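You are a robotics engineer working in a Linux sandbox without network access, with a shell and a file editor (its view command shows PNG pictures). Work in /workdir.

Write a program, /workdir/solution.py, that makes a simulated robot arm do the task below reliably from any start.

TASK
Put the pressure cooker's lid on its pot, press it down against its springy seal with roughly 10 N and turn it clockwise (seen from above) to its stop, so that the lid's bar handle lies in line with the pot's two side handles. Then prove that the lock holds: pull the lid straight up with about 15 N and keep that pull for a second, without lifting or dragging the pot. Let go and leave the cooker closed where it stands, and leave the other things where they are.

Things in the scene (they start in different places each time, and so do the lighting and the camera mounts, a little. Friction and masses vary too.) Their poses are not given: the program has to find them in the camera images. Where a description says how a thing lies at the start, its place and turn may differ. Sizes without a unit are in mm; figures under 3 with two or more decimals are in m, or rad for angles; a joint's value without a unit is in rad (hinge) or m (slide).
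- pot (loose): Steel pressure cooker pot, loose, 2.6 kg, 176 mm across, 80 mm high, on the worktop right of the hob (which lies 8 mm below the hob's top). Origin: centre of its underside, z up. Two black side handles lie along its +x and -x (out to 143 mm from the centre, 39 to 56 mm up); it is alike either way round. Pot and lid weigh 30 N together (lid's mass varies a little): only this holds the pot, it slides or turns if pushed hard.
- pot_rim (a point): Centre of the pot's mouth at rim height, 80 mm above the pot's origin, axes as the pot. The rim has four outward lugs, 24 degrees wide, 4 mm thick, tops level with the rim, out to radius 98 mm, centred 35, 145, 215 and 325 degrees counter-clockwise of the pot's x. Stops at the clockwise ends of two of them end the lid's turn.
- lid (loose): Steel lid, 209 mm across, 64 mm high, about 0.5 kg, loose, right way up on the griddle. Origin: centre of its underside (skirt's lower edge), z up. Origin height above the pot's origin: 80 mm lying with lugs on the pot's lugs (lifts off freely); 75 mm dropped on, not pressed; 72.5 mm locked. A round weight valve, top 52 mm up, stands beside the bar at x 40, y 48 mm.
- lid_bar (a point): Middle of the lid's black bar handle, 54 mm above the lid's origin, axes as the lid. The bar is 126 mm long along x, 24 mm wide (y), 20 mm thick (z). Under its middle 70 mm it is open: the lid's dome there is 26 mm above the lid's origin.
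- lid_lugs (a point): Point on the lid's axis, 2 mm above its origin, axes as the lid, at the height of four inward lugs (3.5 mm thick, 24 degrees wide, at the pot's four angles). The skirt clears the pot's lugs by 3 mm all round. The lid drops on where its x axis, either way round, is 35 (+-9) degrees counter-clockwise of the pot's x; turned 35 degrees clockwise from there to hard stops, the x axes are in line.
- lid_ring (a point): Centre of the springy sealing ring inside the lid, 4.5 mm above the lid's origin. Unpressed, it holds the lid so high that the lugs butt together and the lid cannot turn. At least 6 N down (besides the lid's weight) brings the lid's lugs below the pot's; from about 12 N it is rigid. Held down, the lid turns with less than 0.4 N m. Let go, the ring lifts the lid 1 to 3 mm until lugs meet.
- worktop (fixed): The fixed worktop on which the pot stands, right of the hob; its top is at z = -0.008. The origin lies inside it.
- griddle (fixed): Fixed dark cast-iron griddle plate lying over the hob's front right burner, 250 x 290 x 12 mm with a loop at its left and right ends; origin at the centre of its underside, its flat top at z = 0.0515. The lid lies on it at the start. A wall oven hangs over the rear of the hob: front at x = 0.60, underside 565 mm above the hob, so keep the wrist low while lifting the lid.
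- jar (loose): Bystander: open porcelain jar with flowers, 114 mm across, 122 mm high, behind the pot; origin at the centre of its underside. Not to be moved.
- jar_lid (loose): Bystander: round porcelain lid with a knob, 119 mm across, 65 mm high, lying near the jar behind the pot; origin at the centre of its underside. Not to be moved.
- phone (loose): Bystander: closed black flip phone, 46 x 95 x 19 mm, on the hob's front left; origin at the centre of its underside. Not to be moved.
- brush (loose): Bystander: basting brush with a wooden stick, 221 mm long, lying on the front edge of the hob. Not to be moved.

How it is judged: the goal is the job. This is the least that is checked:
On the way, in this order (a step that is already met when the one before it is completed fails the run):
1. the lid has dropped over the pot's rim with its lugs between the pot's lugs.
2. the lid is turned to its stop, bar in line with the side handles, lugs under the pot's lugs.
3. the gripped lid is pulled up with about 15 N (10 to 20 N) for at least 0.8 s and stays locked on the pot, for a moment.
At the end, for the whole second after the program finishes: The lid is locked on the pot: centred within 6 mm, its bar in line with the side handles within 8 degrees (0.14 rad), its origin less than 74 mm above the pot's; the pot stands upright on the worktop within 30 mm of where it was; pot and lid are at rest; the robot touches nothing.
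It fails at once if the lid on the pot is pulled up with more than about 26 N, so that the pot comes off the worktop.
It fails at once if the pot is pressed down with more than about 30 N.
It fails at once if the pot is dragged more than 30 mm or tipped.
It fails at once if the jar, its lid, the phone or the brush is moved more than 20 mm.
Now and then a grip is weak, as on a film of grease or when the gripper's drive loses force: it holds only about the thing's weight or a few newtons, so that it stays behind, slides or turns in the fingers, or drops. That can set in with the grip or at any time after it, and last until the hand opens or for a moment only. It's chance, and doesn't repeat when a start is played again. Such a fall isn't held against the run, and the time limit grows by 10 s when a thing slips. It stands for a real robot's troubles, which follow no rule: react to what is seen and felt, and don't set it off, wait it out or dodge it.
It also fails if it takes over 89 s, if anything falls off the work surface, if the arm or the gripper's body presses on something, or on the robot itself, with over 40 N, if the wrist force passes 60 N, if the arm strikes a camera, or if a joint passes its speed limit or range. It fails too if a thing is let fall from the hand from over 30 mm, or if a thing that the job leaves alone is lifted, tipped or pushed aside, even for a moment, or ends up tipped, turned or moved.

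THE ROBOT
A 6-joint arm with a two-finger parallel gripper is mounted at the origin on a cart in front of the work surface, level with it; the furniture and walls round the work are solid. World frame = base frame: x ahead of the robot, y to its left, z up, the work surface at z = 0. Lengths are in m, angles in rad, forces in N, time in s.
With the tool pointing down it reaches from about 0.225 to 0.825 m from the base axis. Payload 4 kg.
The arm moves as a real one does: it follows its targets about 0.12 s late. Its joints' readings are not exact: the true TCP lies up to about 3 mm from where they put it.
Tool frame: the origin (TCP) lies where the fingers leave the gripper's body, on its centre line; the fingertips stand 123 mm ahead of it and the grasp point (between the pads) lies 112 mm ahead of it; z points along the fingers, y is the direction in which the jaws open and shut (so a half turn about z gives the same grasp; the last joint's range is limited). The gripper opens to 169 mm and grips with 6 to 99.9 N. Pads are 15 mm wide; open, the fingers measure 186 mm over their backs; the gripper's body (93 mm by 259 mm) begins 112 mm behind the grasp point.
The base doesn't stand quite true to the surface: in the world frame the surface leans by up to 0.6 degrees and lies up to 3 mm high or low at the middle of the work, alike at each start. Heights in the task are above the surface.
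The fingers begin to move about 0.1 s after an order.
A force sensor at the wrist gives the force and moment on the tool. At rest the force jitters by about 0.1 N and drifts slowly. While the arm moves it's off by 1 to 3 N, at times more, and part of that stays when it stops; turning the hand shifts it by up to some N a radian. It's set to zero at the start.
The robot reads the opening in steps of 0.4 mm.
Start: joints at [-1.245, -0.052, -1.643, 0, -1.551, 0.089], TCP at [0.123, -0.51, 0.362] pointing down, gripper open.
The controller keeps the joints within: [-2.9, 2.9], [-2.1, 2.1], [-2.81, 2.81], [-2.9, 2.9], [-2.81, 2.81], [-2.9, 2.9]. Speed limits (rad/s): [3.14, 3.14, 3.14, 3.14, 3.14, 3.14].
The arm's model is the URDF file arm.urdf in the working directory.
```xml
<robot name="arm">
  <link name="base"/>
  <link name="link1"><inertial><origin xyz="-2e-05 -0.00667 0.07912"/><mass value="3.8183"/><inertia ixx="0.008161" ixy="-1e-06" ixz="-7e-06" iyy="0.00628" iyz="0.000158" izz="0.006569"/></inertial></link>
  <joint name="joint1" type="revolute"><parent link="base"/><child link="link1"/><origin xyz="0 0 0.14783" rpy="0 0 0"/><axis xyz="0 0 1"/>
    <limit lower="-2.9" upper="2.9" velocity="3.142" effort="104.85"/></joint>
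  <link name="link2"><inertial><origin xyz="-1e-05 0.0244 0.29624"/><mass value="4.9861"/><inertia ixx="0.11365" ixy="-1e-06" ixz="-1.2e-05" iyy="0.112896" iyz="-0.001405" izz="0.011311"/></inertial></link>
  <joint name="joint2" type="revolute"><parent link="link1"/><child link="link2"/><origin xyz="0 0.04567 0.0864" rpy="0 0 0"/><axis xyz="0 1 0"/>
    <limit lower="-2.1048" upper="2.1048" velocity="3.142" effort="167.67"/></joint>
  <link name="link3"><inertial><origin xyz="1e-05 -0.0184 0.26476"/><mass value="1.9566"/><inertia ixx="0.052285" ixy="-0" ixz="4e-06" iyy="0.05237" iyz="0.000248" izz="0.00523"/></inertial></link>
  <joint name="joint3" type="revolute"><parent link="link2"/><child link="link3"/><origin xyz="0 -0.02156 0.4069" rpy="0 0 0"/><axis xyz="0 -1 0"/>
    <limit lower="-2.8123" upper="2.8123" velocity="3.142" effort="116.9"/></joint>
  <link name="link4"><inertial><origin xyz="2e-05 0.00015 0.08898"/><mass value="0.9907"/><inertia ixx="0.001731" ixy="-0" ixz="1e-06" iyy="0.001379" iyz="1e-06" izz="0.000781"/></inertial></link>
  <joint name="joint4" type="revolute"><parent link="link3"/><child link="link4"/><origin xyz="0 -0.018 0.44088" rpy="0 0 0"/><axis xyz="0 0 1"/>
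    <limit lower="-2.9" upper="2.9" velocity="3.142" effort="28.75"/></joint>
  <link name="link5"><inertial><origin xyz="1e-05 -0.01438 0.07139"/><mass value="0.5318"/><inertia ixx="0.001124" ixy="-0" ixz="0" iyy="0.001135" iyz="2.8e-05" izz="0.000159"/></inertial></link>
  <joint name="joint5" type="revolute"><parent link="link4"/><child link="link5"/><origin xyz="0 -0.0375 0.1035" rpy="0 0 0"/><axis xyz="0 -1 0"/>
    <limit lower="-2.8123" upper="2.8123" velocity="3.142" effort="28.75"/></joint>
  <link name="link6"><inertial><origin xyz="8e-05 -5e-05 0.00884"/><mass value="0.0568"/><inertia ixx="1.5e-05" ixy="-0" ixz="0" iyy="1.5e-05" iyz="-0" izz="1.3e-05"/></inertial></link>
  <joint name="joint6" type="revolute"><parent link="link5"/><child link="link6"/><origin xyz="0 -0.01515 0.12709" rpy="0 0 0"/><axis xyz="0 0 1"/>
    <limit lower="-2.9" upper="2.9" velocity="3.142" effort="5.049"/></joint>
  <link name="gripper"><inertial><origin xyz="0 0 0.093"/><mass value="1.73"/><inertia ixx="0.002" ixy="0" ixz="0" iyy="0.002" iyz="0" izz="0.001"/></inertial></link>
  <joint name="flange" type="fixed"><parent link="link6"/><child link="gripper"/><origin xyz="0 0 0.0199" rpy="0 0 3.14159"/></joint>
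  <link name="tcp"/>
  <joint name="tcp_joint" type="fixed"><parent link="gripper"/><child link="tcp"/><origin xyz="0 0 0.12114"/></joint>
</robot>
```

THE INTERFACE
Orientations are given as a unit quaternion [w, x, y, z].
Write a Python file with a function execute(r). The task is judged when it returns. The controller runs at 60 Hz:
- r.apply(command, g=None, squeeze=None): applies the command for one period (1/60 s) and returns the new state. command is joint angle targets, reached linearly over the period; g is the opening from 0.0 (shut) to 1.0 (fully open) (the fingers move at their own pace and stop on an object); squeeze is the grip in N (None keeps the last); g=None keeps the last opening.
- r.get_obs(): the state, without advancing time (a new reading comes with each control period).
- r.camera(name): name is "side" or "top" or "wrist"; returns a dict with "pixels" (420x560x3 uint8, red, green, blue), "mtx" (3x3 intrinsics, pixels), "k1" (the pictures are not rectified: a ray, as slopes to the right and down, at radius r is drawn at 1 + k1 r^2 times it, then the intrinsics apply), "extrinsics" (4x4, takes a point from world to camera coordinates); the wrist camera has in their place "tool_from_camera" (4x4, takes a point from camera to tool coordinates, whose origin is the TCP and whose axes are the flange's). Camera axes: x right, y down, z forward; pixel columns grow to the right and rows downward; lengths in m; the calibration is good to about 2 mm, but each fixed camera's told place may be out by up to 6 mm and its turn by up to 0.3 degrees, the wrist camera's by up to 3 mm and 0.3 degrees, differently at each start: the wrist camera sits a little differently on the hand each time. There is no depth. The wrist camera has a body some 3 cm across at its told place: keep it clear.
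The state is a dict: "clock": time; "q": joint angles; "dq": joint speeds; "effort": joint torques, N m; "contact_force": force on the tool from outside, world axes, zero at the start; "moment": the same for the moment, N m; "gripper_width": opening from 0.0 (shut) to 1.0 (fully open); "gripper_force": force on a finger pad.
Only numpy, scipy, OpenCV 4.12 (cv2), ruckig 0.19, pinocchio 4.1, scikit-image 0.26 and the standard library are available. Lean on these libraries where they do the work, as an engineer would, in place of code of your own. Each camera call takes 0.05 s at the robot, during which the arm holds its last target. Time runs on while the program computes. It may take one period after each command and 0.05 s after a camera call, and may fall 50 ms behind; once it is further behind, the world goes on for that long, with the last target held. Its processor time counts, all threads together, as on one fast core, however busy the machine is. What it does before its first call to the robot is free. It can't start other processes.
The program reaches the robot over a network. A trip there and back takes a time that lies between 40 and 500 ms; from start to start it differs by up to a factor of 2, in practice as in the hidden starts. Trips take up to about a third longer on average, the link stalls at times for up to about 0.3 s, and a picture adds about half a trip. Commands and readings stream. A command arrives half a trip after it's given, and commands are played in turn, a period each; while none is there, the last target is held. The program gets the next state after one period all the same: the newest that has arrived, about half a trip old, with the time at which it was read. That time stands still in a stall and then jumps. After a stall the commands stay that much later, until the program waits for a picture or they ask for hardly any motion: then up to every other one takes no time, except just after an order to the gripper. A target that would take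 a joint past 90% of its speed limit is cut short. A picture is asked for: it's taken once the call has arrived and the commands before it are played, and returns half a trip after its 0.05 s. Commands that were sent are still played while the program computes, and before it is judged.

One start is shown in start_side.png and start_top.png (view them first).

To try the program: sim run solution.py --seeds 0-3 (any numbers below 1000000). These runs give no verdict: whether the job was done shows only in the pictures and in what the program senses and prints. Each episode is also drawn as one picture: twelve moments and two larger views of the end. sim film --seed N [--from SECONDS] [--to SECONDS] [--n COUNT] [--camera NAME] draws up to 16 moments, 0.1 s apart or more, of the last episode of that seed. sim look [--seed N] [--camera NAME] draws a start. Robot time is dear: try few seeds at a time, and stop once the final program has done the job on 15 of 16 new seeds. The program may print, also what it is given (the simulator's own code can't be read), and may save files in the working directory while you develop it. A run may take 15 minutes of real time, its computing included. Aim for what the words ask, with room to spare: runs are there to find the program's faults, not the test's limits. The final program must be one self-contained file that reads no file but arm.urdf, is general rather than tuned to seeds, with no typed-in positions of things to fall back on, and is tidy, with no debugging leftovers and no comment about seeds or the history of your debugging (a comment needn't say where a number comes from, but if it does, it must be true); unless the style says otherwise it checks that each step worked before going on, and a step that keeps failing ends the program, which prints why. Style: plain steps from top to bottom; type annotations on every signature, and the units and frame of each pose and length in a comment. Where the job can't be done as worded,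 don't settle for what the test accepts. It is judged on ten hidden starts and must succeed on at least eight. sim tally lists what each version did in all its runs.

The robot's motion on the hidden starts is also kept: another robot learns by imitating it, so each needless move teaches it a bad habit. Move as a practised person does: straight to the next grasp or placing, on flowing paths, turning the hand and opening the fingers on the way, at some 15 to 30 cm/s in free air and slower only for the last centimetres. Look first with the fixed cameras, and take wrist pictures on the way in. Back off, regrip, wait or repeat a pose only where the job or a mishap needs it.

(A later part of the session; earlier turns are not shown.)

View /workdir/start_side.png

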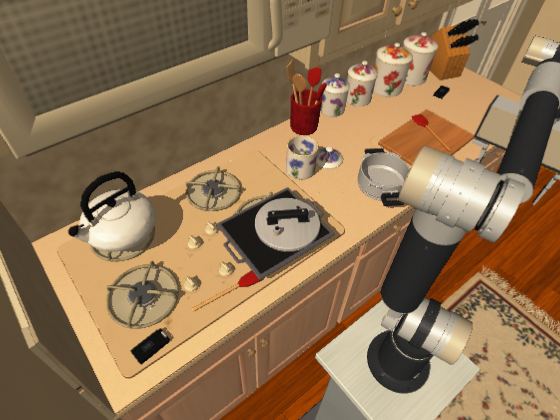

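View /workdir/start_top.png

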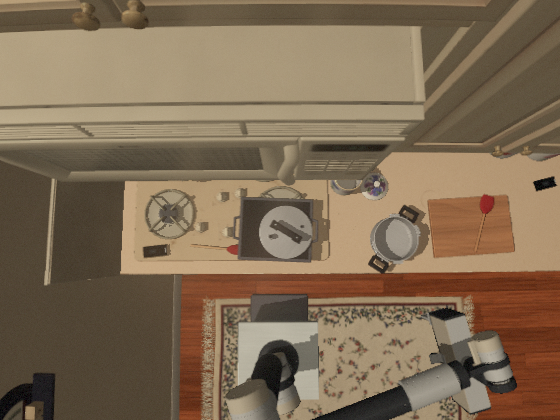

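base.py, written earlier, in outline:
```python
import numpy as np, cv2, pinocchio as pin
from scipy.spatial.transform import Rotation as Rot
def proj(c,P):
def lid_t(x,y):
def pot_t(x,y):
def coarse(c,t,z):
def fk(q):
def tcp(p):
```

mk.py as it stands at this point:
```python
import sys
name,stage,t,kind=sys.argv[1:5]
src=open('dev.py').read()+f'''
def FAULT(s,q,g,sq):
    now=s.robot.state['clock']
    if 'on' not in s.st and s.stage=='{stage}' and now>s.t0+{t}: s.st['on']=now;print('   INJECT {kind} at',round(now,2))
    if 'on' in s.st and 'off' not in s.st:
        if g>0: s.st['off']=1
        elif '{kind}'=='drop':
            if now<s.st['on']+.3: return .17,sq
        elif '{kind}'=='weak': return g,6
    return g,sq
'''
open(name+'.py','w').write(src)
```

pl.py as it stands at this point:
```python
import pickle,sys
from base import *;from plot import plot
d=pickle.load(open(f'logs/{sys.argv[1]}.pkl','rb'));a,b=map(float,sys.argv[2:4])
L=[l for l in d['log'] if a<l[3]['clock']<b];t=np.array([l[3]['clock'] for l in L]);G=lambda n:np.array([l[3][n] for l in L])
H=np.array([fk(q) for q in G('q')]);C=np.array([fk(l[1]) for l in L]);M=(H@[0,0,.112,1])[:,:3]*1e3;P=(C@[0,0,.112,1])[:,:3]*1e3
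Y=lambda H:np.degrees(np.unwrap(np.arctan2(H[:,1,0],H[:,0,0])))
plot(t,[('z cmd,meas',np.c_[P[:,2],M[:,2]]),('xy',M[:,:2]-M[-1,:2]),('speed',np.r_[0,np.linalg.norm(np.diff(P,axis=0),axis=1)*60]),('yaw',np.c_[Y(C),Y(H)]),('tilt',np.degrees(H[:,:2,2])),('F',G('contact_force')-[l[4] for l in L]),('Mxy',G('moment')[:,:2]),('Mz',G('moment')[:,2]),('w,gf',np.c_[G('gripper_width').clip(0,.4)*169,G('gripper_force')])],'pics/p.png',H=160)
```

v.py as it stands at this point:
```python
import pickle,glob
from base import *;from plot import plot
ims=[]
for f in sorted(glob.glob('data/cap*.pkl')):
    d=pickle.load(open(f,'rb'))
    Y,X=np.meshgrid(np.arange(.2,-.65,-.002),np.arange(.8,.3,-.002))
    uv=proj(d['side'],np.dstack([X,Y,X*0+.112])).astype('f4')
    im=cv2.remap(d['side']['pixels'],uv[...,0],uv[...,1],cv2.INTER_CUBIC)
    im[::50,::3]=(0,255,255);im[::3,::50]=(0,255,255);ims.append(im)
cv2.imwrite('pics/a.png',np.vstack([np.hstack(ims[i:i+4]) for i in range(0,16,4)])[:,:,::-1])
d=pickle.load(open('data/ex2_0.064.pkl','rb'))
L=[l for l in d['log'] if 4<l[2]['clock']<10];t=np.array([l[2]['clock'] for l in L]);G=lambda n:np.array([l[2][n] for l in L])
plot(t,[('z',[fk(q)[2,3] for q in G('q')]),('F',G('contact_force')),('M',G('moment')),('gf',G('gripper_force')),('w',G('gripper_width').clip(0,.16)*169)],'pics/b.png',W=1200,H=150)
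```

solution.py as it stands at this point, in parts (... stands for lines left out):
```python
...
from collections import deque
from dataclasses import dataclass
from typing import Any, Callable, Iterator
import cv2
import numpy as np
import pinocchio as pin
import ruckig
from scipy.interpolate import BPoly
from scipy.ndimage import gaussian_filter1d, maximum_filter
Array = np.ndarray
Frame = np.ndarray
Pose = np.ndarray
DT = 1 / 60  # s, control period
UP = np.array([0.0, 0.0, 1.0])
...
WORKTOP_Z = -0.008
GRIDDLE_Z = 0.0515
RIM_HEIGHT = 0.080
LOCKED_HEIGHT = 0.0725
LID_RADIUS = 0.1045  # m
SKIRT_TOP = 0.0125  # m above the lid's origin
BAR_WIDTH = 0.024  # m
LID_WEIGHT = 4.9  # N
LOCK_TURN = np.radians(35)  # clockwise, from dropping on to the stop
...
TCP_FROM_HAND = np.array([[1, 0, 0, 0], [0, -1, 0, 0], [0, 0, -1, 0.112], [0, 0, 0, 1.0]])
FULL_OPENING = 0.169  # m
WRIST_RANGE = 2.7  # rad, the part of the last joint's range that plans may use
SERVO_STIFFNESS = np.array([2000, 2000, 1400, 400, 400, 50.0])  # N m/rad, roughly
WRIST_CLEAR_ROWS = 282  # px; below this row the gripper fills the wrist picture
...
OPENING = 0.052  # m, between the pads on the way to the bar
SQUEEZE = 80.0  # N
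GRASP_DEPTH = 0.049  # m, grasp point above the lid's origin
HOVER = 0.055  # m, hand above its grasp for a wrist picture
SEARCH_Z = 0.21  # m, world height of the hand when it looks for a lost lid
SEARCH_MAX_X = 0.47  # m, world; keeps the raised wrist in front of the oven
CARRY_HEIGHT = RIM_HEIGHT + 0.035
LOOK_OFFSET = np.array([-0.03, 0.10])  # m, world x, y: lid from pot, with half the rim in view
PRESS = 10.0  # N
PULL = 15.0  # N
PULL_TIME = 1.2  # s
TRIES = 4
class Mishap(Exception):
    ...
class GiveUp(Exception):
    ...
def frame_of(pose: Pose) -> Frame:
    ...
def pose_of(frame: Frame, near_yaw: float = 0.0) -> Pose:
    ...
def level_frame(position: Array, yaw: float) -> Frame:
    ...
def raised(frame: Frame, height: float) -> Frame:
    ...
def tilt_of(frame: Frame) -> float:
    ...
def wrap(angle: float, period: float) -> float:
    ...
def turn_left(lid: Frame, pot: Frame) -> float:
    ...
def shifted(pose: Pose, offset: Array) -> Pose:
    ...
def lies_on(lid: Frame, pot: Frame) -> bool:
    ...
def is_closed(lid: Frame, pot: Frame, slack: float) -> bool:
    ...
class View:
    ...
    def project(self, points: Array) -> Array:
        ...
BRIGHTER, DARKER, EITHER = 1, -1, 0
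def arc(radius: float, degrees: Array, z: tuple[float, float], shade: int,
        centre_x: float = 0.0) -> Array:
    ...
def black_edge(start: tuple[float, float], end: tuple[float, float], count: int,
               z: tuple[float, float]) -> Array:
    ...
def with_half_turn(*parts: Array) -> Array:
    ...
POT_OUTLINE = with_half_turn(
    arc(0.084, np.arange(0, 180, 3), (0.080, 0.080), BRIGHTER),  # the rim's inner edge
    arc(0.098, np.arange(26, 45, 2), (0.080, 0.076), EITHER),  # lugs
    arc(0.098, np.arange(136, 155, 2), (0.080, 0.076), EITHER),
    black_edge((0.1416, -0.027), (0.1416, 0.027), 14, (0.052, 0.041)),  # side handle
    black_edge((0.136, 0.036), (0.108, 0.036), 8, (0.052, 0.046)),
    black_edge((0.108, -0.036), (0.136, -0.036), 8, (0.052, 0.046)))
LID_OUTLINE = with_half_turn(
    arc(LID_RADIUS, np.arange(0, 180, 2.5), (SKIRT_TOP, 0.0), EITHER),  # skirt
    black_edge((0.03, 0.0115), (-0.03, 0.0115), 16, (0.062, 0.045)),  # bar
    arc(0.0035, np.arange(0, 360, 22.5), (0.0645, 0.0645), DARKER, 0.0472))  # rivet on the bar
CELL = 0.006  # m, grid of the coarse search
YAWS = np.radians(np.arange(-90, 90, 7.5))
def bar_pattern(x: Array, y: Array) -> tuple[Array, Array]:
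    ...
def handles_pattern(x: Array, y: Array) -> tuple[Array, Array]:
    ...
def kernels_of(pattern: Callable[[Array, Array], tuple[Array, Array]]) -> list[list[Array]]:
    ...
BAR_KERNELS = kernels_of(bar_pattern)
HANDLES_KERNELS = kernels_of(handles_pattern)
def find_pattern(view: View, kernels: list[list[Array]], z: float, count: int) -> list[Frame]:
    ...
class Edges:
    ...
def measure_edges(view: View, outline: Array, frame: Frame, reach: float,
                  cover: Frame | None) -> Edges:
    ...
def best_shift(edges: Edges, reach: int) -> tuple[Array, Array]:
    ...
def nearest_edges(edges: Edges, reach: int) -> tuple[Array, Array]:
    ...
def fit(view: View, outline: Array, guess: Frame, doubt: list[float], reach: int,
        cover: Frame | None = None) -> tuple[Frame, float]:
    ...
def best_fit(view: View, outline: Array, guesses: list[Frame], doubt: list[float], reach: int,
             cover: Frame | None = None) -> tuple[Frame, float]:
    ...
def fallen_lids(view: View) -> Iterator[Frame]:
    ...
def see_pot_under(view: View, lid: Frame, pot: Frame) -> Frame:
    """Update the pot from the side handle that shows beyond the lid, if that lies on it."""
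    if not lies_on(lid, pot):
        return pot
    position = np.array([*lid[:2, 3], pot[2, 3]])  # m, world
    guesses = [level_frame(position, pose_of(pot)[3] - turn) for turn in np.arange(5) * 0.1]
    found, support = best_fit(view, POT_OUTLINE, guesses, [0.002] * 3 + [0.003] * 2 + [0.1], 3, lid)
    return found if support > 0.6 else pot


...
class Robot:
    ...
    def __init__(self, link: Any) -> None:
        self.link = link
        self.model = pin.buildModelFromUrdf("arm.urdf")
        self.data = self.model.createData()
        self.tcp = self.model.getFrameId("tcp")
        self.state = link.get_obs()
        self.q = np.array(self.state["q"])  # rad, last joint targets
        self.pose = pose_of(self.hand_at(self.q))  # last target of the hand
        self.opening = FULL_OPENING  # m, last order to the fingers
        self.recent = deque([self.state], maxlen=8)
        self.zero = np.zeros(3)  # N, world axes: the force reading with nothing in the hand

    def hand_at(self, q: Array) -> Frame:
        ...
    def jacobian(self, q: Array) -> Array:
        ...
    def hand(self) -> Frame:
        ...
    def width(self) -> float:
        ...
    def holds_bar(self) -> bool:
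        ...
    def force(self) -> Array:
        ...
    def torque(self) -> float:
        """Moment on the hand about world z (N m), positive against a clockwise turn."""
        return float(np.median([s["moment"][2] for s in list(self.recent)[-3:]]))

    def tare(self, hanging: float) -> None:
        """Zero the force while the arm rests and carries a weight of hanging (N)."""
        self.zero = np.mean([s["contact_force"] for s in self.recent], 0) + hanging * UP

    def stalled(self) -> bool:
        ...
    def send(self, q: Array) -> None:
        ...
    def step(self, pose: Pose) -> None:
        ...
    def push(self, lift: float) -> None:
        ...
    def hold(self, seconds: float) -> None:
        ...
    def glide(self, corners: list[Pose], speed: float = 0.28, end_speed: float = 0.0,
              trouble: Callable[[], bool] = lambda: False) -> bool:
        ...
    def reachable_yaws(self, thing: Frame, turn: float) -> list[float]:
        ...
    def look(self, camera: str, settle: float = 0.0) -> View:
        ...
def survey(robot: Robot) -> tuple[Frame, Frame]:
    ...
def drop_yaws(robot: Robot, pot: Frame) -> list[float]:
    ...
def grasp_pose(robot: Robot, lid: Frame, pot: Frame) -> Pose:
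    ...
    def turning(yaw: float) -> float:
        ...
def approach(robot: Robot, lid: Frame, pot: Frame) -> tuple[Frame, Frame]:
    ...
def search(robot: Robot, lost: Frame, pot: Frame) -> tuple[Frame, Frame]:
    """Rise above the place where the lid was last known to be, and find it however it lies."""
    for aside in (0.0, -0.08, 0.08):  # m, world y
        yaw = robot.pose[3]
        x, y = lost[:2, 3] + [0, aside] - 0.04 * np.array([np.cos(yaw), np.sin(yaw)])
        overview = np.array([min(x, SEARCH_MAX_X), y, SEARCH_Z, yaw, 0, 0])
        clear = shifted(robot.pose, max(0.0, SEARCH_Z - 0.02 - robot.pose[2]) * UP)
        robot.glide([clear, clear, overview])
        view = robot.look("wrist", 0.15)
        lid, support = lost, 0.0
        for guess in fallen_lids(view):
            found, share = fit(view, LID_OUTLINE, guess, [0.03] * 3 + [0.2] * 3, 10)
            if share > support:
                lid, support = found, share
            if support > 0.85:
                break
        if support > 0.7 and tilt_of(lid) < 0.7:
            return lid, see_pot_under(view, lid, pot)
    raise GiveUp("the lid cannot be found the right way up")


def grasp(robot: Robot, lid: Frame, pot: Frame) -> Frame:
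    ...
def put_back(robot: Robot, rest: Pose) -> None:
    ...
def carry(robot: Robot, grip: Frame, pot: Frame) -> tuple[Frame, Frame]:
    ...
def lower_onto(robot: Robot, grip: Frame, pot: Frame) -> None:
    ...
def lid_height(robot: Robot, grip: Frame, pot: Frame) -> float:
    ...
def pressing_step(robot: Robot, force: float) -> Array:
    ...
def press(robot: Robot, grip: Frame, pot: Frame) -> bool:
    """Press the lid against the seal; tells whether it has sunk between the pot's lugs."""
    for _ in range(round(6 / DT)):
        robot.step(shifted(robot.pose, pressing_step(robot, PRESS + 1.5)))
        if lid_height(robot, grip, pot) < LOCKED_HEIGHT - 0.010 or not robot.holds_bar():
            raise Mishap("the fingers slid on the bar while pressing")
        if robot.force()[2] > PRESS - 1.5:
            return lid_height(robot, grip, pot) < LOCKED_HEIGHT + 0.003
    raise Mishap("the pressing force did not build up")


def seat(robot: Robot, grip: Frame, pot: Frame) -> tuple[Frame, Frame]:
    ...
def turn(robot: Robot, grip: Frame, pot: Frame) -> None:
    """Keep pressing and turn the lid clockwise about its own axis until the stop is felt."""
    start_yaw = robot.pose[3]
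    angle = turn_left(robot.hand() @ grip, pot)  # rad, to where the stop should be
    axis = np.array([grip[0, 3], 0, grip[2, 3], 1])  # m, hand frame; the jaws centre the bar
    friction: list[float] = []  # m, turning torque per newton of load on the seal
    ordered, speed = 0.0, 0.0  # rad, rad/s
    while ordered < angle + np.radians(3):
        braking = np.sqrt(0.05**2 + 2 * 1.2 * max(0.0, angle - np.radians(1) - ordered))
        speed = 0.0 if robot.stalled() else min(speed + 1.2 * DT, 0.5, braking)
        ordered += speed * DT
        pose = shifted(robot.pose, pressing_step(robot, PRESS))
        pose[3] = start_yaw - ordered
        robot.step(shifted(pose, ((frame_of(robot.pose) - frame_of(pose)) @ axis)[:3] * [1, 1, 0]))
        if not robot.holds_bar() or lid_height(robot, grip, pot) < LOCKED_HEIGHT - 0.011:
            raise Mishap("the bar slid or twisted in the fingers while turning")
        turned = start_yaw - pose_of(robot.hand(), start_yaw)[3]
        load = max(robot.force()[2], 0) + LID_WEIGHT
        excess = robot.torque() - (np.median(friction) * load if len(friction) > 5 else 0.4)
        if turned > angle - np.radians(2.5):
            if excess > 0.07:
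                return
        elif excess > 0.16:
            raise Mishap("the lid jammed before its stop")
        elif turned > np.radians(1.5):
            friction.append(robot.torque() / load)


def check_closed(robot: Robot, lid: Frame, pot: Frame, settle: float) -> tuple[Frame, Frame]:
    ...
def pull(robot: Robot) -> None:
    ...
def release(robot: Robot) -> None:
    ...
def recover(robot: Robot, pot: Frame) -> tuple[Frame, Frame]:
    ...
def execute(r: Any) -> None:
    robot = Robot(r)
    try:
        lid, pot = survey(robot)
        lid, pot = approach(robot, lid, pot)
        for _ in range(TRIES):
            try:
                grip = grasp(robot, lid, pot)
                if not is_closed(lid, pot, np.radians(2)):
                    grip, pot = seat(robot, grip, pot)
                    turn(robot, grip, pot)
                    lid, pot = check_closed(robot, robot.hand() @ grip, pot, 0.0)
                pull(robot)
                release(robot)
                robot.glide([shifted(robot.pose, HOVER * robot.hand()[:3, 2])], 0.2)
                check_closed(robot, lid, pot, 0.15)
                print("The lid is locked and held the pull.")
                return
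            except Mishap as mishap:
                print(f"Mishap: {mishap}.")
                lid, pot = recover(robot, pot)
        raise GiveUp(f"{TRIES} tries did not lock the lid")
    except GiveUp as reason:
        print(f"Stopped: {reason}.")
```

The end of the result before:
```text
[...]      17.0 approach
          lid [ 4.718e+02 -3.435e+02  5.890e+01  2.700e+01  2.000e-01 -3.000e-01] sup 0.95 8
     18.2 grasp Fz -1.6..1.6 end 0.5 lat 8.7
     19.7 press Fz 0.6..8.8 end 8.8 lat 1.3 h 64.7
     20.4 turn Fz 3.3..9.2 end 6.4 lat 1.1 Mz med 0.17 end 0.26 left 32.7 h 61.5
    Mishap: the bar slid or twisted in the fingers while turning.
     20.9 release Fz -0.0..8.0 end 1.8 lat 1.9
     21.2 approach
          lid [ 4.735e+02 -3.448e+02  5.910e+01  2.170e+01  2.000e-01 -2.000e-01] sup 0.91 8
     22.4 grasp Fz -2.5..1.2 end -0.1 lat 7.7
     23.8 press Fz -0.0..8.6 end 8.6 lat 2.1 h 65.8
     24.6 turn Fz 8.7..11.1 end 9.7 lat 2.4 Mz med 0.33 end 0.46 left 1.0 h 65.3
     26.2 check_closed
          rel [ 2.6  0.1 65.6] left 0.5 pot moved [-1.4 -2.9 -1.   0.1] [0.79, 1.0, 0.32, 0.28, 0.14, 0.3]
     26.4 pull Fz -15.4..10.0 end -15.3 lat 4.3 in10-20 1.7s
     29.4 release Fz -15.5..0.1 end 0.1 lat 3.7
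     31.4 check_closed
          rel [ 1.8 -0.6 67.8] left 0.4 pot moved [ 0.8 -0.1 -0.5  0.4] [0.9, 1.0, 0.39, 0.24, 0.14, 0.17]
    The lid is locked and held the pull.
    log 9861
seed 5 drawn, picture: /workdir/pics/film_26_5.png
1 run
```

```bash
cd /workdir; python3 pl.py 9861 13.6 27; cat > sh.py <<'E'
import pickle,sys
from solution import *
from base import fk
d=pickle.load(open(f'logs/{sys.argv[1]}.pkl','rb'))
ims=[]
for st,n,c,o in d['pics'][1:]:
    v=View(np.float32(c['pixels']),c['mtx'],c['k1'],np.linalg.inv(fk(o['q'])@c['tool_from_camera']),282)
    im=cv2.resize(c['pixels'][:310],None,fx=1.2,fy=1.2)
    m=[m for m in d['marks'] if m[0]==st and m[1]<=o['clock']]
    if m:
        a,b=m[-1][3]
        if st=='carry':a=fk(o['q'])@np.linalg.inv(TCP_FROM_HAND)@a
        print(st,o['clock'],(pose_of(a)*[1e3,1e3,1e3,57.3,57.3,57.3]).round(1).tolist(),(pose_of(b)*[1e3,1e3,1e3,57.3,57.3,57.3]).round(1).tolist())
        for T,O,col in((a,LID_OUTLINE,(0,255,0)),(b,POT_OUTLINE,(255,0,255))):
            for p in v.project(O[:,[0,1,4]]@T[:3,:3].T+T[:3,3]):cv2.circle(im,tuple(np.rint(p*1.2).astype(int).tolist()),0,col,-1)
    cv2.putText(im,f"{st} {o['clock']:.1f}",(5,15),0,.5,(255,255,0));ims.append(im)
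while len(ims)%3:ims.append(ims[0]*0)
cv2.imwrite('pics/a.png',np.vstack([np.hstack(ims[i:i+3]) for i in range(0,len(ims),3)])[:,:,::-1])
E
python3 sh.py 9861
```

View /workdir/pics/p.png

View /workdir/pics/a.png

```text
approach 3.8167 [489.0, 19.2, 45.1, -32.8, 0.3, 0.3] [466.7, -342.2, -8.4, -7.6, -0.0, 0.0]
search 8.7083 [446.3, -189.3, 54.9, 11.9, -5.6, -0.6] [466.7, -342.2, -8.4, -7.6, -0.0, 0.0]
carry 12.4333 [435.4, -246.0, 106.7, 27.1, -0.0, -0.1] [472.3, -345.6, -14.5, -8.1, -0.0, -0.0]
approach 18.1667 [471.8, -343.5, 58.9, 27.0, 0.2, -0.3] [471.8, -344.5, -9.1, -8.3, 0.0, 0.0]
approach 22.35 [473.5, -344.8, 59.1, 21.7, 0.2, -0.2] [472.0, -345.3, -10.1, -8.2, 0.0, 0.0]
check_closed 26.425 [473.2, -348.1, 54.4, -7.7, 0.1, -0.0] [470.6, -348.2, -11.2, -8.1, 0.0, 0.0]
check_closed 31.7167 [473.2, -348.8, 56.1, -7.3, 0.3, 0.4] [471.4, -348.3, -11.7, -7.7, -0.0, -0.0]
```

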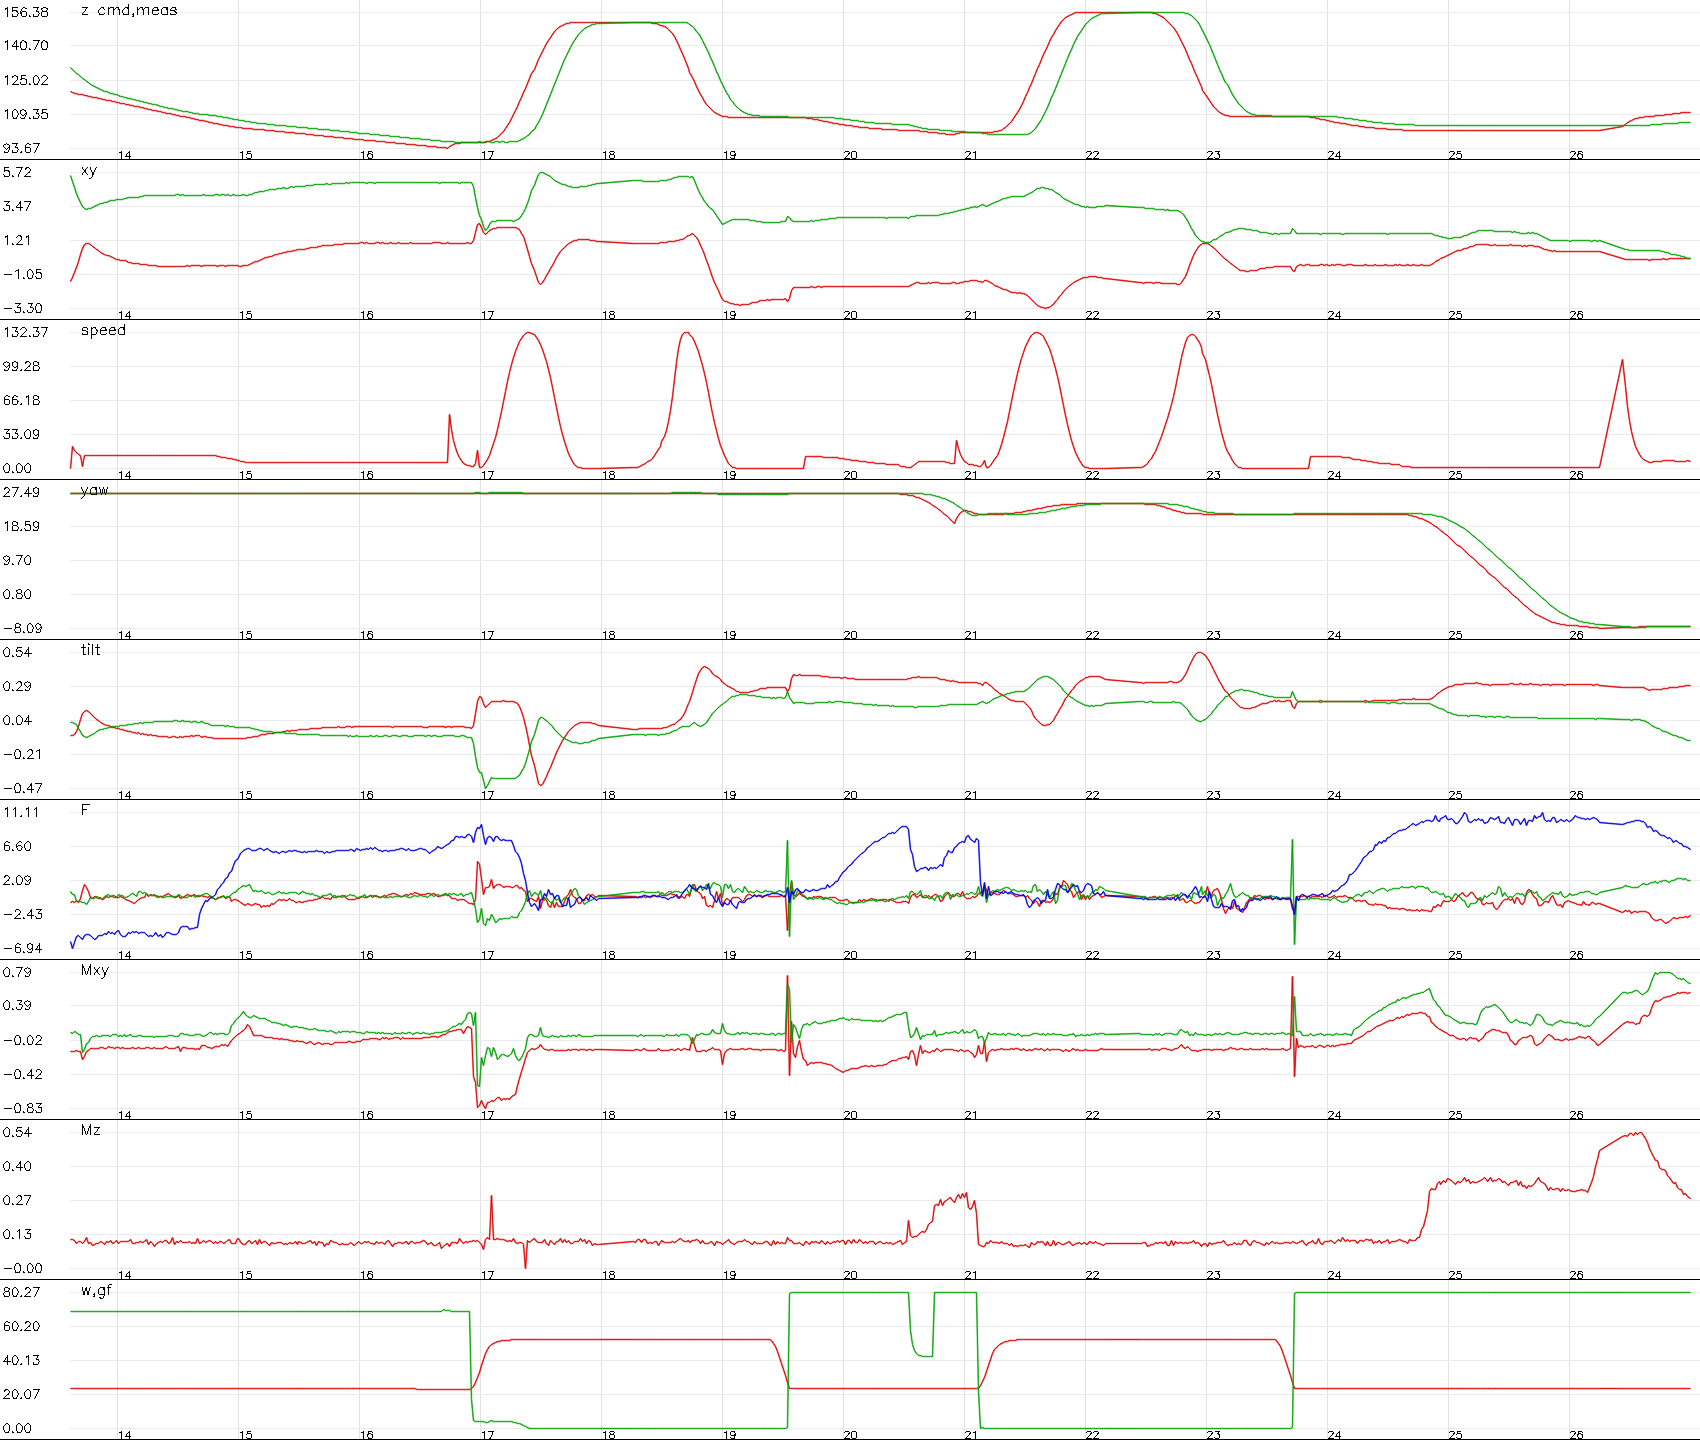

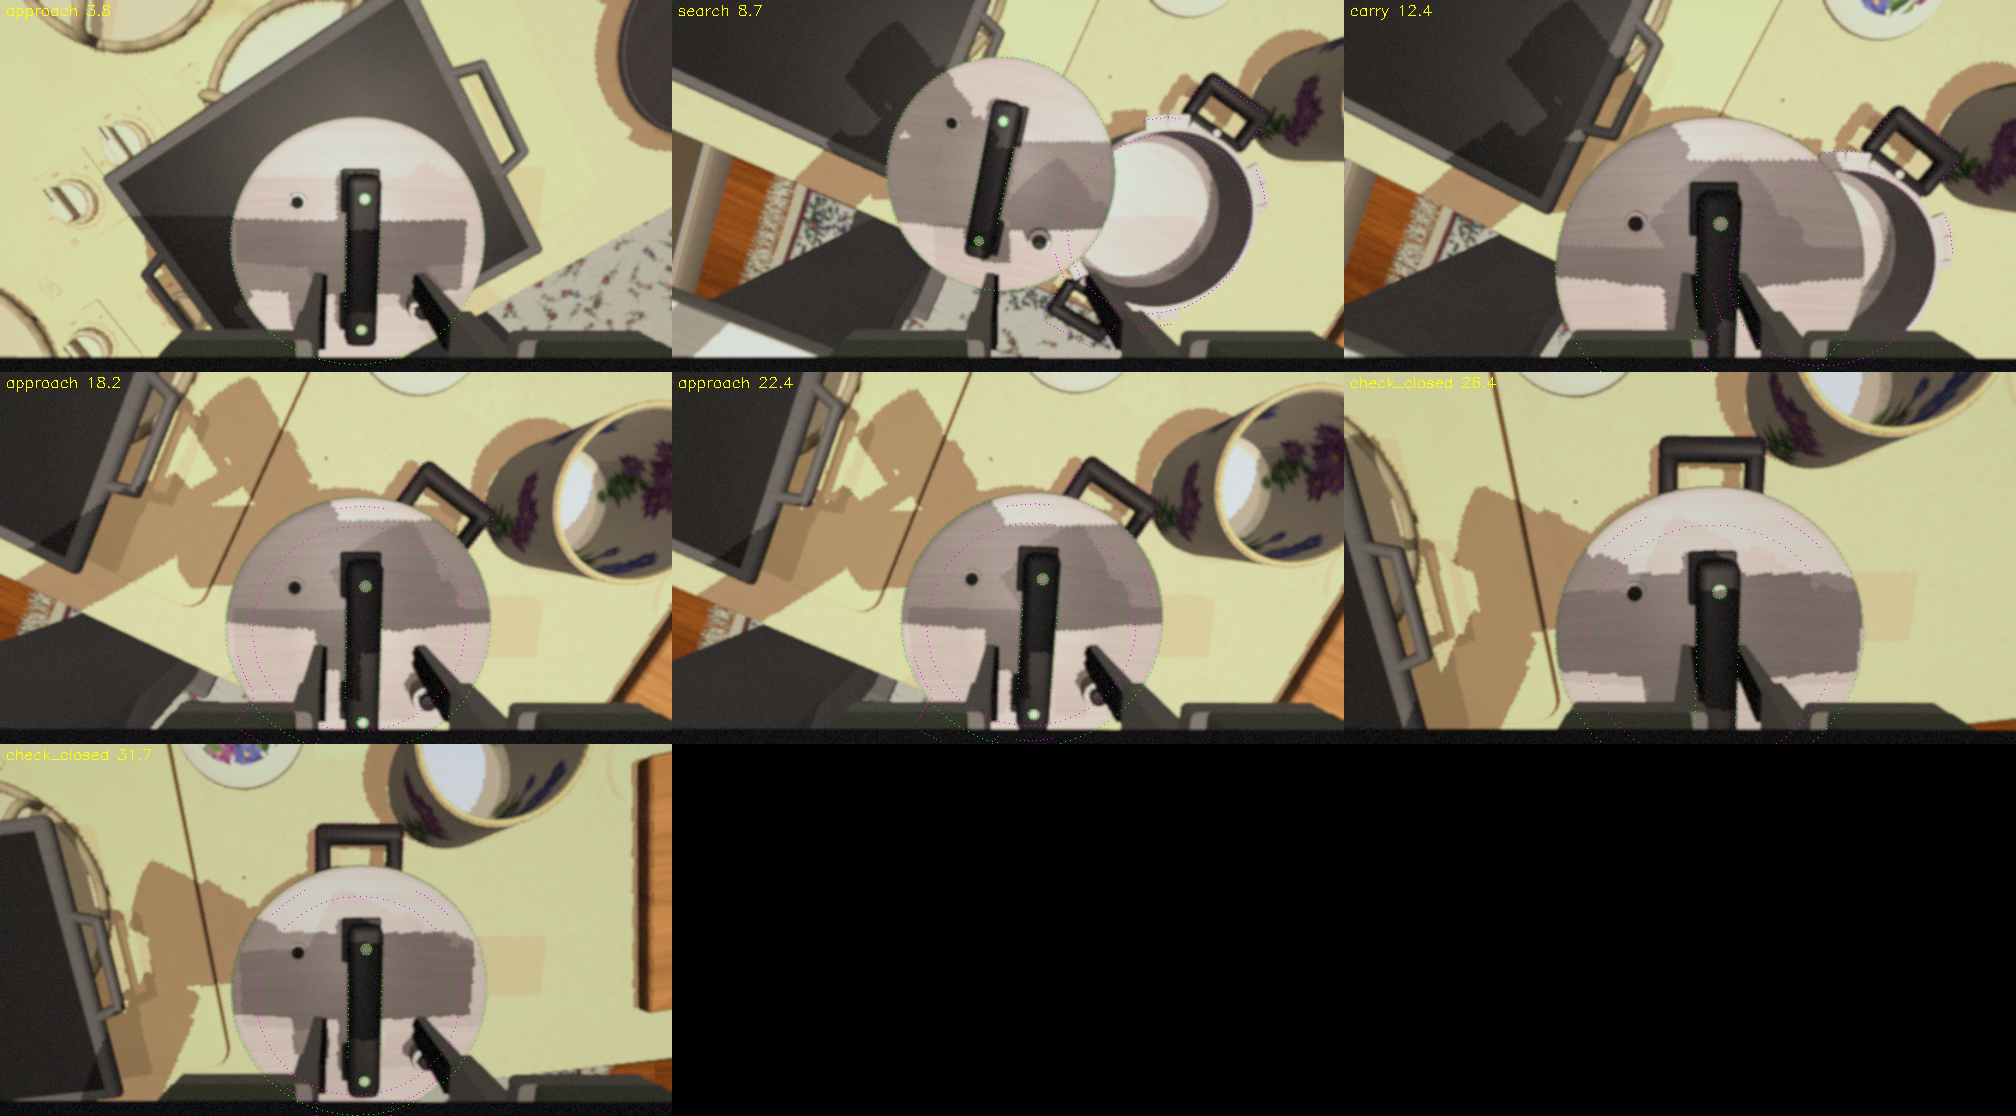

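```bash
cd /workdir; cat > ed.py <<'E'
s=open('solution.py').read()
def rep(a,b):
    global s
    assert s.count(a)==1,a
    s=s.replace(a,b)
rep('''    found, support = best_fit(view, POT_OUTLINE, guesses, [0.002] * 3 + [0.003] * 2 + [0.1], 3, lid)
''','''    doubt = [0.002, 0.002, 0.0001, 0.001, 0.001, 0.1]
    found, support = best_fit(view, POT_OUTLINE, guesses, doubt, 3, lid)
''')
rep("TRIES = 4","TRIES = 6")
rep("np.zeros(3)  # N, world axes: the force reading with nothing in the hand","np.zeros(3)  # N, world axes: the force reading with nothing in the hand\n        self.torque_zero = 0.0  # N m")
rep('''for s in list(self.recent)[-3:]]))
''','''for s in list(self.recent)[-3:]])) - self.torque_zero
''')
rep('''        return float(np.median([s["moment"][2] for s in list(self.recent)[-3:]])) - self''','''        return np.median([s["moment"][2] for s in list(self.recent)[-3:]]) - self''')
rep('''+ hanging * UP
''','''+ hanging * UP
        self.torque_zero = np.mean([s["moment"][2] for s in self.recent])
''')
rep("Zero the force while","Zero the sensor while")
rep("< LOCKED_HEIGHT - 0.010 or","< LOCKED_HEIGHT - 0.008 or")
rep("    start_yaw = robot.pose[3]\n","    start_z, start_yaw = robot.hand()[2, 3], robot.pose[3]  # m and rad, world\n")
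rep("or lid_height(robot, grip, pot) < LOCKED_HEIGHT - 0.011:","or robot.hand()[2, 3] < start_z - 0.006:")
rep("if len(friction) > 5 else 0.4)","if len(friction) > 5 else 0.35)")
rep("        if support > 0.7 and tilt","        if support > 0.77 and tilt")
rep('''        lid, pot = approach(robot, lid, pot)
        for''','''        lid, pot = approach(robot, lid, pot)
        pot[2, 3] = lid[2, 3] - GRIDDLE_Z + WORKTOP_Z  # the worktop's height as the wrist sees it
        for''')
open('solution.py','w').write(s)
E
python3 ed.py
python3 mk.py f1 carry 1.0 drop; python3 mk.py f2 carry 1.65 drop; python3 mk.py f3 lower_onto 0.55 drop
(cat dev.py; cat <<'E'
lo=S.lower_onto;cnt=[0]
def lower_onto(robot,grip,pot):
    cnt[0]+=1;p=pot.copy()
    if cnt[0]==1:p[0,3]+=.006;print('   INJECT 6 mm offset')
    return lo(robot,grip,p)
S.lower_onto=lower_onto
tu=S.turn;c2=[0]
def turn(robot,grip,pot):
    c2[0]+=1
    if c2[0]==1:
        print('   INJECT light press');S.PRESS=2
        for _ in range(150):robot.step(S.shifted(robot.pose,S.pressing_step(robot,2)))
    try:return tu(robot,grip,pot)
    finally:S.PRESS=10
S.turn=turn
E
) > f4.py
sim run f1.py --seeds 8 >o1 & sim run f2.py --seeds 9 >o2 & sim run f3.py --seeds 10 >o3 & sim run f4.py --seeds 11 >o4; wait; cat o1 o2 o3 o4
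```

```text
seed 8: ran (30.25 s, 0.63 s of it while the program computed)
  peaks (forces smoothed over 0.04 s; joint_speed as a share of its limit): {'wrist_N': 15.78, 'joint_speed': 0.3}
  printed:
      0.0 survey
      0.2 approach
          lid [4.99e+02 6.40e+00 4.67e+01 8.10e+01 5.00e-01 2.00e-01] sup 0.98 3
      3.9 grasp Fz -1.0..3.0 end 1.3 lat 3.6
       INJECT drop at 6.51
      5.5 carry
    Mishap: the lid slipped out of the fingers.
      7.1 release Fz -1.4..2.3 end 2.3 lat 6.3
      8.8 search
          lid [ 427.7 -186.9   22.1   72.5   18.3   -8.9] sup 0.9 5
      7.5 approach
          lid [ 427.7 -186.9   22.1   72.5   18.3   -8.9] sup 0 0
     10.0 grasp Fz -3.5..1.0 end 0.4 lat 5.4
     12.3 carry
          grip [  2.1  -0.9 -47.2  -0.1  -0.1  -0.4] sup [0.82, 0.66, 0.83, 0.82, 0.66, 0.83, 1.0]
     14.3 lower_onto Fz -7.3..-3.1 end -5.2 lat 4.1
     15.6 press Fz -6.2..8.5 end 8.5 lat 2.3 h 75.6
     16.7 carry
          grip [  1.9  -1.  -51.5  -0.2  -0.2   0.6] sup [0.84, 0.66, 0.84, 0.84, 0.66, 0.69, 1.0]
     18.5 lower_onto Fz -5.6..-2.3 end -5.0 lat 4.2
     19.8 press Fz -5.2..8.6 end 8.6 lat 2.7 h 71.5
     21.3 turn Fz 8.9..12.4 end 10.4 lat 3.2 Mz med 0.27 end 0.34 left 0.5 h 70.5
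     23.3 check_closed
          rel [ 1.1  0.7 69.8] left -0.1 pot moved [0.6 0.3 0.  0.3] [0.89, 0.9, 0.4, 0.4, 0.43, 0.17]
     23.6 pull Fz -15.7..10.1 end -15.6 lat 3.7 in10-20 1.6s
     26.4 release Fz -15.7..0.8 end -0.6 lat 3.7
     28.4 check_closed
          rel [ 1.1  0.5 71.2] left -0.2 pot moved [0.8 0.1 0.  0.1] [0.94, 0.93, 0.4, 0.5, 0.4, 0.17]
    The lid is locked and held the pull.
    log 4318
seed 8 drawn, picture: /workdir/pics/film_30_8.png
1 run
seed 9: ran (20.78 s, 5.06 s of it while the program computed)
  peaks (forces smoothed over 0.04 s; joint_speed as a share of its limit): {'wrist_N': 6.62, 'joint_speed': 0.18}
  printed:
      0.0 survey
      0.2 approach
          lid [ 4.957e+02 -2.410e+01  4.640e+01  6.790e+01  4.000e-01 -3.000e-01] sup 0.96 3
      4.1 grasp Fz -1.8..2.2 end 0.4 lat 5.5
       INJECT drop at 7.28
      7.8 put_back
      5.6 carry
    Mishap: the wrist camera does not show both the held lid and the pot.
      9.8 release Fz -5.9..-4.4 end -5.2 lat 1.6
     10.2 search
    Stopped: the lid cannot be found the right way up.
    log 5261
seed 9 drawn, picture: /workdir/pics/film_31_9.png
1 run
seed 10: ran (26.11 s, 0.58 s of it while the program computed)
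  peaks (forces smoothed over 0.04 s; joint_speed as a share of its limit): {'wrist_N': 15.87, 'joint_speed': 0.5}
  printed:
      0.0 survey
      0.1 approach
          lid [ 5.057e+02  3.870e+01  4.420e+01 -8.810e+01  4.000e-01  0.000e+00] sup 0.98 3
      3.8 grasp Fz -1.5..3.5 end 1.1 lat 2.8
      5.4 carry
          grip [  0.4   0.6 -49.   -0.2  -0.    0. ] sup [0.89, 0.88, 0.88, 0.89, 0.89, 0.88, 1.0]
       INJECT drop at 8.62
      8.1 lower_onto Fz -6.9..0.7 end 0.6 lat 5.6
      9.2 press Fz -1.4..0.6 end -1.4 lat 1.5 h 102.5
    Mishap: the fingers slid on the bar while pressing.
      9.2 release Fz -1.8..0.4 end -0.3 lat 1.4
      9.6 search
          lid [ 480.3 -309.2   59.5    0.8   -7.2   -0.8] sup 0.9 1
     11.0 grasp Fz -1.9..1.7 end 1.0 lat 5.7
     12.9 carry
          grip [ -1.6   0.6 -49.1  -0.2  -0.    0. ] sup [0.85, 0.85, 0.65, 0.86, 0.85, 0.66, 1.0]
     14.5 lower_onto Fz -7.1..-2.0 end -4.5 lat 4.2
     15.8 press Fz -5.5..8.8 end 8.8 lat 2.7 h 71.8
     17.2 turn Fz 8.7..11.2 end 10.4 lat 2.9 Mz med 0.26 end 0.38 left 0.7 h 71.1
     19.2 check_closed
          rel [ 1.9 -0.4 70.7] left 1.2 pot moved [ 1.3  1.1  0.  -0.7] [0.91, 1.0, 0.29, 0.17, 0.1, 0.15]
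     19.5 pull Fz -15.5..10.7 end -15.3 lat 5.6 in10-20 1.7s
     22.4 release Fz -15.5..0.9 end 0.9 lat 4.0
     24.3 check_closed
          rel [ 2.2 -0.8 72.4] left 1.8 pot moved [0.6 0.2 0.  0. ] [0.92, 1.0, 0.39, 0.14, 0.14, 0.14]
    The lid is locked and held the pull.
    log 0324
seed 10 drawn, picture: /workdir/pics/film_28_10.png
1 run
seed 11: ran (31.53 s, 0.57 s of it while the program computed)
  peaks (forces smoothed over 0.04 s; joint_speed as a share of its limit): {'wrist_N': 15.27, 'joint_speed': 0.43}
  printed:
      0.0 survey
      0.1 approach
          lid [ 5.184e+02  4.030e+01  4.570e+01 -7.550e+01  4.000e-01  5.000e-01] sup 0.97 3
      3.8 grasp Fz -4.5..5.3 end 1.9 lat 7.8
      5.3 carry
          grip [  0.   -3.  -58.    0.   -0.1   0.1] sup [0.89, 0.3, 0.89, 0.9, 0.89, 0.89, 0.99]
       INJECT 6 mm offset
      8.1 lower_onto Fz -6.7..-2.5 end -4.6 lat 6.5
      9.4 press Fz -6.0..9.0 end 9.0 lat 1.6 h 76.2
     10.5 carry
          grip [ -1.2  -3.  -58.   -0.1  -0.2   1.3] sup [0.88, 0.41, 0.88, 0.88, 0.87, 0.88, 1.0]
     12.2 lower_onto Fz -6.4..-2.6 end -5.4 lat 5.2
     13.4 press Fz -5.6..8.6 end 8.6 lat 2.6 h 70.0
       INJECT light press
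     15.0 turn Fz -2.5..9.6 end 2.1 lat 2.8 Mz med 0.00 end 0.48 left 24.0 h 72.7
    Mishap: the lid jammed before its stop.
     18.3 release Fz -0.2..2.5 end -0.2 lat 1.3
     18.6 approach
          lid [ 4.851e+02 -4.200e+02  5.810e+01 -2.020e+01  0.000e+00 -1.000e-01] sup 1.0 8
     19.8 grasp Fz -2.6..2.2 end 0.0 lat 7.7
     21.3 press Fz -0.2..8.5 end 8.5 lat 3.5 h 69.5
     22.1 turn Fz 8.7..11.6 end 10.4 lat 6.0 Mz med 0.29 end 0.45 left -2.2 h 68.7
     24.6 check_closed
          rel [-0.3 -2.1 69. ] left -0.9 pot moved [-1.9  0.3  0.  -0.7] [0.9, 1.0, 0.43, 0.24, 0.29, 0.14]
     24.8 pull Fz -15.4..10.2 end -15.4 lat 4.6 in10-20 1.7s
     27.8 release Fz -15.4..0.5 end 0.5 lat 2.6
     29.8 check_closed
          rel [ 0.1 -1.9 70.5] left -0.8 pot moved [ 0.1 -0.4  0.  -0.1] [0.95, 1.0, 0.61, 0.21, 0.41, 0.24]
    The lid is locked and held the pull.
    log 9527
seed 11 drawn, picture: /workdir/pics/film_29_11.png
1 run
```

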